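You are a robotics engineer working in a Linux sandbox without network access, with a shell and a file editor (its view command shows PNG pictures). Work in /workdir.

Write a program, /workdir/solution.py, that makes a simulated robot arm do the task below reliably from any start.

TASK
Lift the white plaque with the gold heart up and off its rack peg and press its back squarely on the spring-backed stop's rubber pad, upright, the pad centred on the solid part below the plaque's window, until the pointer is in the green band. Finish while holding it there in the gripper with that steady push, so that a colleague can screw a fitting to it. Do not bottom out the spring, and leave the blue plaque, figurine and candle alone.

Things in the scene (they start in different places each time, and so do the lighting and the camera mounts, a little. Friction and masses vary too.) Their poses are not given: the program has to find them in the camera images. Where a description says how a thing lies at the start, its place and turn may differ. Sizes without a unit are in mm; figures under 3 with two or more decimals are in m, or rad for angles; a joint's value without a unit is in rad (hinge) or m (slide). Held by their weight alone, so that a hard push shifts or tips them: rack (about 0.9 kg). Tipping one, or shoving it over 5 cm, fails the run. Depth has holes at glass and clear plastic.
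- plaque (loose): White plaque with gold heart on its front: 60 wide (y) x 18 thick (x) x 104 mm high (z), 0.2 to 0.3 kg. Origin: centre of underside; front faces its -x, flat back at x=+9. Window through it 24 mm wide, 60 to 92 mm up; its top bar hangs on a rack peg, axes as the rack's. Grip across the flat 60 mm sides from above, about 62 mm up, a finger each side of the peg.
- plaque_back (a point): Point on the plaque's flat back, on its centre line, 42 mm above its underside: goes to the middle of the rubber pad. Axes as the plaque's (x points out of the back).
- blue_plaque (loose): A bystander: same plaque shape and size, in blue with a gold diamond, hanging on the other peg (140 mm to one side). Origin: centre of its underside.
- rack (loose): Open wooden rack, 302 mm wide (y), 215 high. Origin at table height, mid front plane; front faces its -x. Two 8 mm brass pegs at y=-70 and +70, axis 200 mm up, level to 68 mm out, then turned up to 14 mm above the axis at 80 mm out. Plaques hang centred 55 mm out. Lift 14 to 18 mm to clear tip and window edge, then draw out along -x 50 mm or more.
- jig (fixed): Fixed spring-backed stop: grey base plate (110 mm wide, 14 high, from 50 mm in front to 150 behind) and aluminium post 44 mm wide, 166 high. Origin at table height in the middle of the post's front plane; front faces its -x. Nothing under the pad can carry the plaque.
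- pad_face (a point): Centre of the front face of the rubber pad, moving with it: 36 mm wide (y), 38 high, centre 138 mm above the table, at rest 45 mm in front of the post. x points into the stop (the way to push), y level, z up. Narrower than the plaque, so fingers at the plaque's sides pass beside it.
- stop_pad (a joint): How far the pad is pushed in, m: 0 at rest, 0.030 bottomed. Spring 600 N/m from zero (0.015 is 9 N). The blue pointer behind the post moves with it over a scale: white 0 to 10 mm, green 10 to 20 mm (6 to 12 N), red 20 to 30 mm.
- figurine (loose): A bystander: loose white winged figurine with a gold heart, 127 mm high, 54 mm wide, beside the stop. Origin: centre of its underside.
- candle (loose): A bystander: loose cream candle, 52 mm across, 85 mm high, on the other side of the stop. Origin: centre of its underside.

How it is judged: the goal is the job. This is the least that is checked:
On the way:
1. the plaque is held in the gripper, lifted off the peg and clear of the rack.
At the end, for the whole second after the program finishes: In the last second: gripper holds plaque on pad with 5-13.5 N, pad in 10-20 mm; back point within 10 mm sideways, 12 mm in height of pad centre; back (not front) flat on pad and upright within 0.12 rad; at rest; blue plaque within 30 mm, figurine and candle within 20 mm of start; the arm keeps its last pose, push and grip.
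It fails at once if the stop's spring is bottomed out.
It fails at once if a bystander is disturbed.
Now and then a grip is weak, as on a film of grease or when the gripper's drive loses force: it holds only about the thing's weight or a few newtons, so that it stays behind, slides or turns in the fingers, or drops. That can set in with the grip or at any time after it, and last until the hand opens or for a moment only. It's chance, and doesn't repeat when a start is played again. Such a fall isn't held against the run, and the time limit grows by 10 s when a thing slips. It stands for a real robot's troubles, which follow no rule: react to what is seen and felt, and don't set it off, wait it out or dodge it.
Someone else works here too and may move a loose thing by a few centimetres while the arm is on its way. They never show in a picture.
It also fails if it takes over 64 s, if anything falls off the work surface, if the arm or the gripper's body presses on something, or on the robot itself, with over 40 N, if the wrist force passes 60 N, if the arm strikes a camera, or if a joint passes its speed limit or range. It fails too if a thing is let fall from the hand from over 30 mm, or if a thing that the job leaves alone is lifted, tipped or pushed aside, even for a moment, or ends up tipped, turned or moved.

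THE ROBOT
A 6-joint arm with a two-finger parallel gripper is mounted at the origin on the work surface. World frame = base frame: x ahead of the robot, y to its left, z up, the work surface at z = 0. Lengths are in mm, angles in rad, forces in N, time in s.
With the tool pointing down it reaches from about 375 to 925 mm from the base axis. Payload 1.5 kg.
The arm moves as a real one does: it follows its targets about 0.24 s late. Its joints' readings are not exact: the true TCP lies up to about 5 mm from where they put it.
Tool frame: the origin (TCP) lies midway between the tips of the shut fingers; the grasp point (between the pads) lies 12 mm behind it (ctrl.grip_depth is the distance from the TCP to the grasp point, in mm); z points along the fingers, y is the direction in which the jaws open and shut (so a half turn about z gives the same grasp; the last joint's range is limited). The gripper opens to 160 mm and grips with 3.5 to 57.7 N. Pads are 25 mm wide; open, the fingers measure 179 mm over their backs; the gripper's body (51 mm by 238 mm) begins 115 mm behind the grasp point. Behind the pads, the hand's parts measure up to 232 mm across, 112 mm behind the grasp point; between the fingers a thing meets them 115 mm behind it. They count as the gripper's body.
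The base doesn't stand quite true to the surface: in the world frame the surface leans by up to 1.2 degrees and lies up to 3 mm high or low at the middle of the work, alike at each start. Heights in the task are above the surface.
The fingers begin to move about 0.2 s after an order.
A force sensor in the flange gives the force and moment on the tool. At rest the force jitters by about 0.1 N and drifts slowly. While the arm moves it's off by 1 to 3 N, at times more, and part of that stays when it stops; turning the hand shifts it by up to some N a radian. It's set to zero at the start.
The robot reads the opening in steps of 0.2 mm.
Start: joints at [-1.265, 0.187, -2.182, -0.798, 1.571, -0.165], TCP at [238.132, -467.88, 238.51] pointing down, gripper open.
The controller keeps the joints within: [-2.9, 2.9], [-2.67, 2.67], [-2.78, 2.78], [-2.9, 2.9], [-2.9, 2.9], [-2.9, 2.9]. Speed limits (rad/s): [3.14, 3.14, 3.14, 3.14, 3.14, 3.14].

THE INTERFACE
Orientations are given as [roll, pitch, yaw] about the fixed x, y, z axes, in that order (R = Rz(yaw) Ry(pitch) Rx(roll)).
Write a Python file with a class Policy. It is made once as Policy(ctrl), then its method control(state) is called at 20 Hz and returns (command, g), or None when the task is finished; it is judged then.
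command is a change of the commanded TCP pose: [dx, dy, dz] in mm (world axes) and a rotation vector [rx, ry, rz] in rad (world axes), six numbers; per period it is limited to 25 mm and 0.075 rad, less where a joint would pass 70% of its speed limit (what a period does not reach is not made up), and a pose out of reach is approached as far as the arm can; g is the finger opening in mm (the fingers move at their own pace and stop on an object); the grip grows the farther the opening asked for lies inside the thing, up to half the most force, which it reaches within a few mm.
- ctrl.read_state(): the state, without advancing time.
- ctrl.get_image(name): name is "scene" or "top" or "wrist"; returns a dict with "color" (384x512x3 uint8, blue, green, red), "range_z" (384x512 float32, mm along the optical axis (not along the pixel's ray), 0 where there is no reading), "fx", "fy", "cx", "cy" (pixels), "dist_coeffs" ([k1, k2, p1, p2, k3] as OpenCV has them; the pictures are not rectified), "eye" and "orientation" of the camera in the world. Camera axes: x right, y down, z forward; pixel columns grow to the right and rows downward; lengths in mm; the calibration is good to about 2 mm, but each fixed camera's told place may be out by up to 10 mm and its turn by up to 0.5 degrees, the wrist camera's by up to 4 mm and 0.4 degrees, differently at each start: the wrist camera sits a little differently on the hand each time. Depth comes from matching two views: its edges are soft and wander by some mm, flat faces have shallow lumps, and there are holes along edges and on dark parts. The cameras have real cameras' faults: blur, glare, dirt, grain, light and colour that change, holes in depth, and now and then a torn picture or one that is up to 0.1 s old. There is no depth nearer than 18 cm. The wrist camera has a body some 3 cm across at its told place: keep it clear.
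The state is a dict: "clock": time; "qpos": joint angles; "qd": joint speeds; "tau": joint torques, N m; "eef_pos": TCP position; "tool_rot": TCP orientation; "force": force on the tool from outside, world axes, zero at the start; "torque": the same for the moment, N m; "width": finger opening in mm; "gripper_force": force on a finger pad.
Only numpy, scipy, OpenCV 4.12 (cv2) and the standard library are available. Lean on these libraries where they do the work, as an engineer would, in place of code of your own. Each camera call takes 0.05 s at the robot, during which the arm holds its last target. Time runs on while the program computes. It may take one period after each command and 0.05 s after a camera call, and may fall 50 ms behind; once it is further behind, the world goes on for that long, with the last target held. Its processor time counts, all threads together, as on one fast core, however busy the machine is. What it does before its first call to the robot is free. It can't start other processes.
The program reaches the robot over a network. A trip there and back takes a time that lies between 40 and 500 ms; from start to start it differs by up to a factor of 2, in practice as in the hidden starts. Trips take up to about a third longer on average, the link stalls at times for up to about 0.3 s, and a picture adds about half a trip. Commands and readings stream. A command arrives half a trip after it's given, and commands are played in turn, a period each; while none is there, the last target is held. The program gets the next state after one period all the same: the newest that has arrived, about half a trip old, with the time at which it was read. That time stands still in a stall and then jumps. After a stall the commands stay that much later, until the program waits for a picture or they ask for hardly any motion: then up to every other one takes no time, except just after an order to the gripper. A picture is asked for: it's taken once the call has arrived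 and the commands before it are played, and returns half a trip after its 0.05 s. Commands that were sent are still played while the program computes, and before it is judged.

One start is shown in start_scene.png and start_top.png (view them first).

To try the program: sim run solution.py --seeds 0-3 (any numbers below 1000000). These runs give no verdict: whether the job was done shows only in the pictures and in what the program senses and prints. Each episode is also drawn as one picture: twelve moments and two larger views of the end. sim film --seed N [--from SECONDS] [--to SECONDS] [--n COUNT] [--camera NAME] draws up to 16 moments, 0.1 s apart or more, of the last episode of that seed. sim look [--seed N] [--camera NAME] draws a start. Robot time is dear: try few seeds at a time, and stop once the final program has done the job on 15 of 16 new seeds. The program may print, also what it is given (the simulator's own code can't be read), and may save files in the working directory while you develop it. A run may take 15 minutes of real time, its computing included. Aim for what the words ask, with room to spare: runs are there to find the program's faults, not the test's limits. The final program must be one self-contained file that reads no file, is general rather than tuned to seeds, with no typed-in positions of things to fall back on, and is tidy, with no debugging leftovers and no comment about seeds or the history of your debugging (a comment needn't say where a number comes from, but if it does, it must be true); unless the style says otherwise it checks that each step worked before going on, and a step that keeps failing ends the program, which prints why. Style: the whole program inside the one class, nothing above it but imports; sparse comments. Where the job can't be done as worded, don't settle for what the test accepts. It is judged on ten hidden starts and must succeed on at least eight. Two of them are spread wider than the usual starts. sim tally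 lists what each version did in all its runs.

View /workdir/start_scene.png

View /workdir/start_top.png

```bash
cd /workdir; ls -la; sim --help; sim run --help; sim look --help; sim film --help; nproc; python3 -c "import cv2,scipy,numpy;print(cv2.__version__,scipy.__version__,numpy.__version__)"
```

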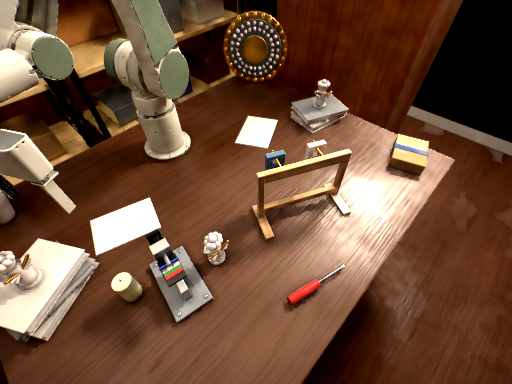

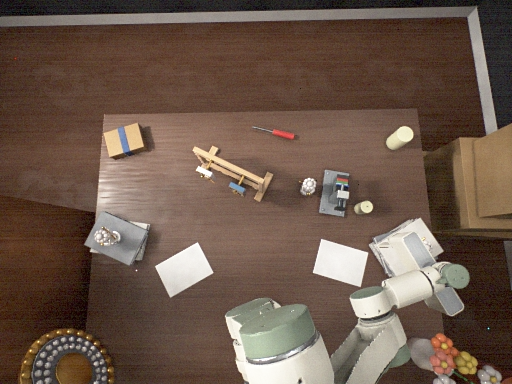

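```text
total 620
drwxr-xr-x  3 agent agent   4096 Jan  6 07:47 .
drwxr-xr-x 23 root  root    4096 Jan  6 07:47 ..
drwxr-xr-x  2 agent agent   4096 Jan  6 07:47 pics
-rw-r--r--  1 agent agent 262818 Jan  1  1970 start_scene.png
-rw-r--r--  1 agent agent 354970 Jan  1  1970 start_top.png
usage: sim [-h] {run,look,film,tally} ...

positional arguments:
  {run,look,film,tally}

options:
  -h, --help            show this help message and exit
usage: sim run [-h] [--seeds SEEDS] [--film] program

positional arguments:
  program

options:
  -h, --help     show this help message and exit
  --seeds SEEDS
  --film
usage: sim look [-h] [--seed SEED] [--camera CAMERA]

options:
  -h, --help       show this help message and exit
  --seed SEED
  --camera CAMERA
usage: sim film [-h] [--seed SEED] [--from START] [--to STOP] [--n N]
                [--camera CAMERA]

options:
  -h, --help       show this help message and exit
  --seed SEED
  --from START
  --to STOP
  --n N
  --camera CAMERA
4
4.12.0 1.16.1 2.3.5
```

```bash
cd /workdir; for s in 0 1 2 3 4 5; do sim look --seed $s; done; sim look --seed 0 --camera wrist; ls pics
```

```text
picture: /workdir/pics/look_1.png
picture: /workdir/pics/look_2.png
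picture: /workdir/pics/look_3.png
picture: /workdir/pics/look_4.png
picture: /workdir/pics/look_5.png
picture: /workdir/pics/look_6.png
picture: /workdir/pics/look_7.png
look_1.png
look_2.png
look_3.png
look_4.png
look_5.png
look_6.png
look_7.png
```

```bash
cd /workdir; python3 -c "
import cv2,numpy as np
im=[cv2.imread(f'pics/look_{i}.png') for i in range(1,8)]
print([i.shape for i in im])
cv2.imwrite('m.png',np.vstack([np.hstack(im[0:3]),np.hstack(im[3:6])]))
"
```

View /workdir/m.png

View /workdir/pics/look_7.png

```text
[(384, 512, 3), (384, 512, 3), (384, 512, 3), (384, 512, 3), (384, 512, 3), (384, 512, 3), (384, 512, 3)]
```

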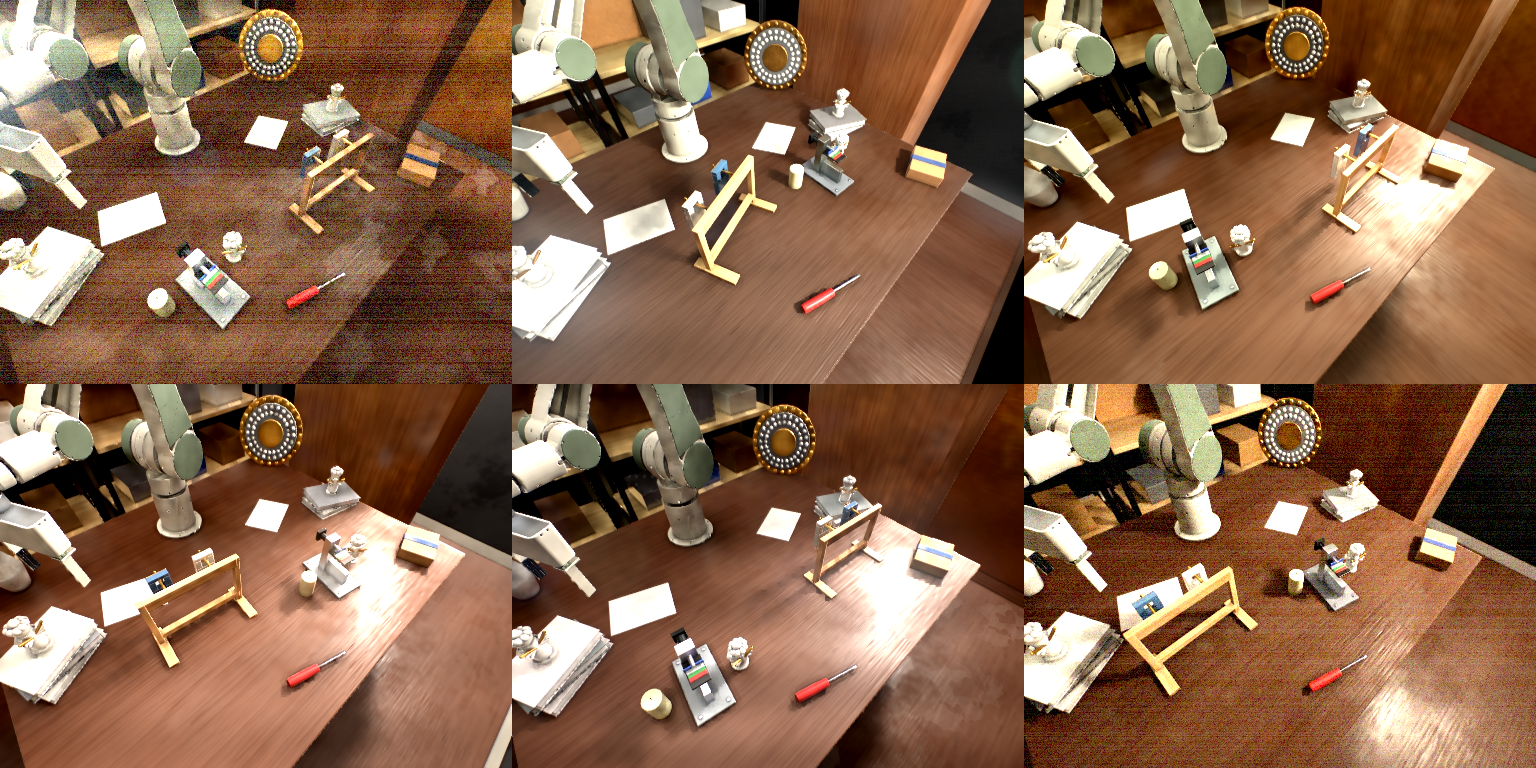

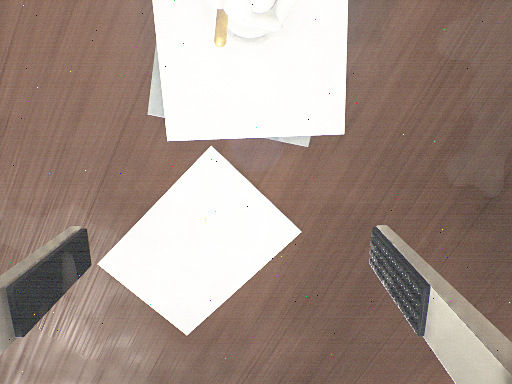

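```bash
cd /workdir; mkdir -p data; cat > grab.py <<'E'
import numpy as np, pickle, time, os
class Policy:
    def __init__(s, ctrl):
        s.c=ctrl
    def control(s, st):
        print(st, s.c.grip_depth)
        d={'st':st}
        for n in ['top','scene','wrist']:
            d[n]=s.c.get_image(n)
            print(n,{k:v for k,v in d[n].items() if k not in('color','range_z')}, s.c.read_state()['clock'])
        n=len(os.listdir('/workdir/data'))
        pickle.dump(d,open(f'/workdir/data/g{n}.pkl','wb'))
        return None
E
sim run grab.py --seeds 0-3; ls data
```

```text
seed 0: ran (1.77 s)
  peaks (forces smoothed over 0.04 s; joint_speed as a share of its limit): {'wrist_N': 0.44, 'joint_speed': 0.0}
  printed:
    {'clock': 0.0, 'qpos': array([-1.26523252,  0.19245985, -2.189352  , -0.79191291,  1.57080682,
           -0.16520366]), 'qd': array([ 0.00153513, -0.00155125, -0.00181608, -0.00212221, -0.00366397,
           -0.00028229]), 'tau': array([ 8.00297345e-02, -3.21427821e+01,  1.91540049e+01, -5.06004558e+00,
            3.14842504e-03,  2.72587105e-03]), 'eef_pos': array([ 236.24077716, -461.93599112,  231.10090362]), 'tool_rot': array([-3.13844045,  0.01884078, -1.09999926]), 'force': array([0., 0., 0.]), 'torque': array([-4.26964389e-05, -6.00752536e-04,  3.63401457e-04]), 'gripper_force': 0.0, 'width': 160.024} 11.5
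    top {'fx': 279.4773333333333, 'fy': 279.4773333333333, 'cx': 258.60400000000004, 'cy': 194.68933333333334, 'dist_coeffs': array([0., 0., 0., 0., 0.]), 'eye': array([ 315.50823785,    7.06248779, 1237.79574543]), 'orientation': array([-2.9601267 , -0.01221845, -1.58099009])} 0.1167
    scene {'fx': 263.6088888888889, 'fy': 263.6088888888889, 'cx': 255.5, 'cy': 191.5, 'dist_coeffs': array([-0.0091,  0.0116,  0.    ,  0.    ,  0.    ]), 'eye': array([ 904.17312861, -361.90703321,  788.58516727]), 'orientation': array([-2.46725368e+00,  6.51309274e-04,  8.24791158e-01])} 0.2667
    wrist {'fx': 370.968, 'fy': 371.016, 'cx': 256.236, 'cy': 191.884, 'dist_coeffs': array([ 6.880e-03, -5.563e-02, -2.800e-04,  6.000e-05,  3.767e-02]), 'eye': array([ 261.37436291, -545.41467943,  428.27217489]), 'orientation': array([ 2.86157337,  0.00345544, -2.67039184])} 0.4333
seed 1: ran (1.76 s)
  peaks (forces smoothed over 0.04 s; joint_speed as a share of its limit): {'wrist_N': 0.44, 'joint_speed': 0.0}
  printed:
    {'clock': 0.0, 'qpos': array([-1.26523007,  0.1924621 , -2.18935542, -0.79191535,  1.57080751,
           -0.16519717]), 'qd': array([-0.00112594,  0.00032462, -0.00124852, -0.00068081,  0.00374096,
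            0.00307537]), 'tau': array([ 8.15630479e-02, -3.21520540e+01,  1.91575045e+01, -5.05899552e+00,
            1.09618489e-02,  6.48206955e-03]), 'eef_pos': array([ 236.24168841, -461.93406917,  231.09876735]), 'tool_rot': array([-3.13843935,  0.01884387, -1.1000033 ]), 'force': array([0., 0., 0.]), 'torque': array([0.00696306, 0.00464177, 0.00262376]), 'gripper_force': 0.0, 'width': 160.024} 11.5
    top {'fx': 279.4773333333333, 'fy': 279.4773333333333, 'cx': 258.60400000000004, 'cy': 194.68933333333334, 'dist_coeffs': array([0., 0., 0., 0., 0.]), 'eye': array([ 292.9311814 ,   19.33753318, 1255.3896617 ]), 'orientation': array([-2.95132544, -0.00365368, -1.59050319])} 0.1167
    scene {'fx': 263.6088888888889, 'fy': 263.6088888888889, 'cx': 255.5, 'cy': 191.5, 'dist_coeffs': array([-0.0091,  0.0116,  0.    ,  0.    ,  0.    ]), 'eye': array([ 908.99098131, -382.60918093,  746.63463551]), 'orientation': array([-2.42368812, -0.00588675,  0.79560312])} 0.2667
    wrist {'fx': 370.968, 'fy': 371.016, 'cx': 256.236, 'cy': 191.884, 'dist_coeffs': array([ 6.880e-03, -5.563e-02, -2.800e-04,  6.000e-05,  3.767e-02]), 'eye': array([ 261.3766052 , -545.41848784,  428.29244894]), 'orientation': array([ 2.86160436,  0.00345268, -2.67038877])} 0.425
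seed 2: ran (1.85 s)
  peaks (forces smoothed over 0.04 s; joint_speed as a share of its limit): {'wrist_N': 0.44, 'joint_speed': 0.0}
  printed:
    {'clock': 0.0, 'qpos': array([-1.26522676,  0.19246219, -2.18935384, -0.79191314,  1.57080484,
           -0.1651952 ]), 'qd': array([-0.00160581, -0.00207796,  0.00448462,  0.00086776,  0.00187636,
           -0.00311184]), 'tau': array([ 8.00551355e-02, -3.21582867e+01,  1.91537286e+01, -5.06018654e+00,
            3.79001196e-03, -5.19571271e-03]), 'eef_pos': array([ 236.24257304, -461.93369619,  231.09895966]), 'tool_rot': array([-3.13844191,  0.01884502, -1.10000196]), 'force': array([0., 0., 0.]), 'torque': array([-0.00010689,  0.00101158,  0.00076283]), 'gripper_force': 0.0, 'width': 160.024} 11.5
    top {'fx': 279.4773333333333, 'fy': 279.4773333333333, 'cx': 258.60400000000004, 'cy': 194.68933333333334, 'dist_coeffs': array([0., 0., 0., 0., 0.]), 'eye': array([ 307.79903905,   34.48574098, 1265.108306  ]), 'orientation': array([-2.95488358, -0.03752268, -1.55726806])} 0.225
    scene {'fx': 263.6088888888889, 'fy': 263.6088888888889, 'cx': 255.5, 'cy': 191.5, 'dist_coeffs': array([-0.0091,  0.0116,  0.    ,  0.    ,  0.    ]), 'eye': array([ 922.3266995 , -352.72458769,  770.41418304]), 'orientation': array([-2.46917556,  0.01541984,  0.83956962])} 0.3583
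    wrist {'fx': 370.968, 'fy': 371.016, 'cx': 256.236, 'cy': 191.884, 'dist_coeffs': array([ 6.880e-03, -5.563e-02, -2.800e-04,  6.000e-05,  3.767e-02]), 'eye': array([ 261.35563641, -545.37681713,  428.17364179]), 'orientation': array([ 2.86132824,  0.00349119, -2.67040048])} 0.5167
seed 3: ran (1.72 s)
  peaks (forces smoothed over 0.04 s; joint_speed as a share of its limit): {'wrist_N': 0.44, 'joint_speed': 0.0}
  printed:
    {'clock': 0.0, 'qpos': array([-1.26522914,  0.19246175, -2.1893563 , -0.79191342,  1.57081082,
           -0.16519846]), 'qd': array([-0.00223954,  0.00156895,  0.00245866,  0.00163377, -0.00121553,
           -0.00220817]), 'tau': array([ 7.41371697e-02, -3.21687583e+01,  1.91521357e+01, -5.05225387e+00,
            7.12661374e-03, -1.11640934e-03]), 'eef_pos': array([ 236.24269459, -461.932665  ,  231.09818432]), 'tool_rot': array([-3.13843567,  0.01884574, -1.10000107]), 'force': array([0., 0., 0.]), 'torque': array([-0.00548163,  0.00085857,  0.00417879]), 'gripper_force': 0.0, 'width': 160.024} 11.5
    top {'fx': 279.4773333333333, 'fy': 279.4773333333333, 'cx': 258.60400000000004, 'cy': 194.68933333333334, 'dist_coeffs': array([0., 0., 0., 0., 0.]), 'eye': array([ 320.36191998,   17.93868005, 1265.44221466]), 'orientation': array([-2.98666266, -0.00645119, -1.547471  ])} 0.1083
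    scene {'fx': 263.6088888888889, 'fy': 263.6088888888889, 'cx': 255.5, 'cy': 191.5, 'dist_coeffs': array([-0.0091,  0.0116,  0.    ,  0.    ,  0.    ]), 'eye': array([ 922.84057312, -367.2440915 ,  772.13997696]), 'orientation': array([-2.46551179,  0.00763905,  0.83268283])} 0.2583
    wrist {'fx': 370.968, 'fy': 371.016, 'cx': 256.236, 'cy': 191.884, 'dist_coeffs': array([ 6.880e-03, -5.563e-02, -2.800e-04,  6.000e-05,  3.767e-02]), 'eye': array([ 261.37379917, -545.41252405,  428.27740161]), 'orientation': array([ 2.86157746,  0.00345679, -2.67039072])} 0.4
4 run
g0.pkl
g1.pkl
g2.pkl
g3.pkl
```

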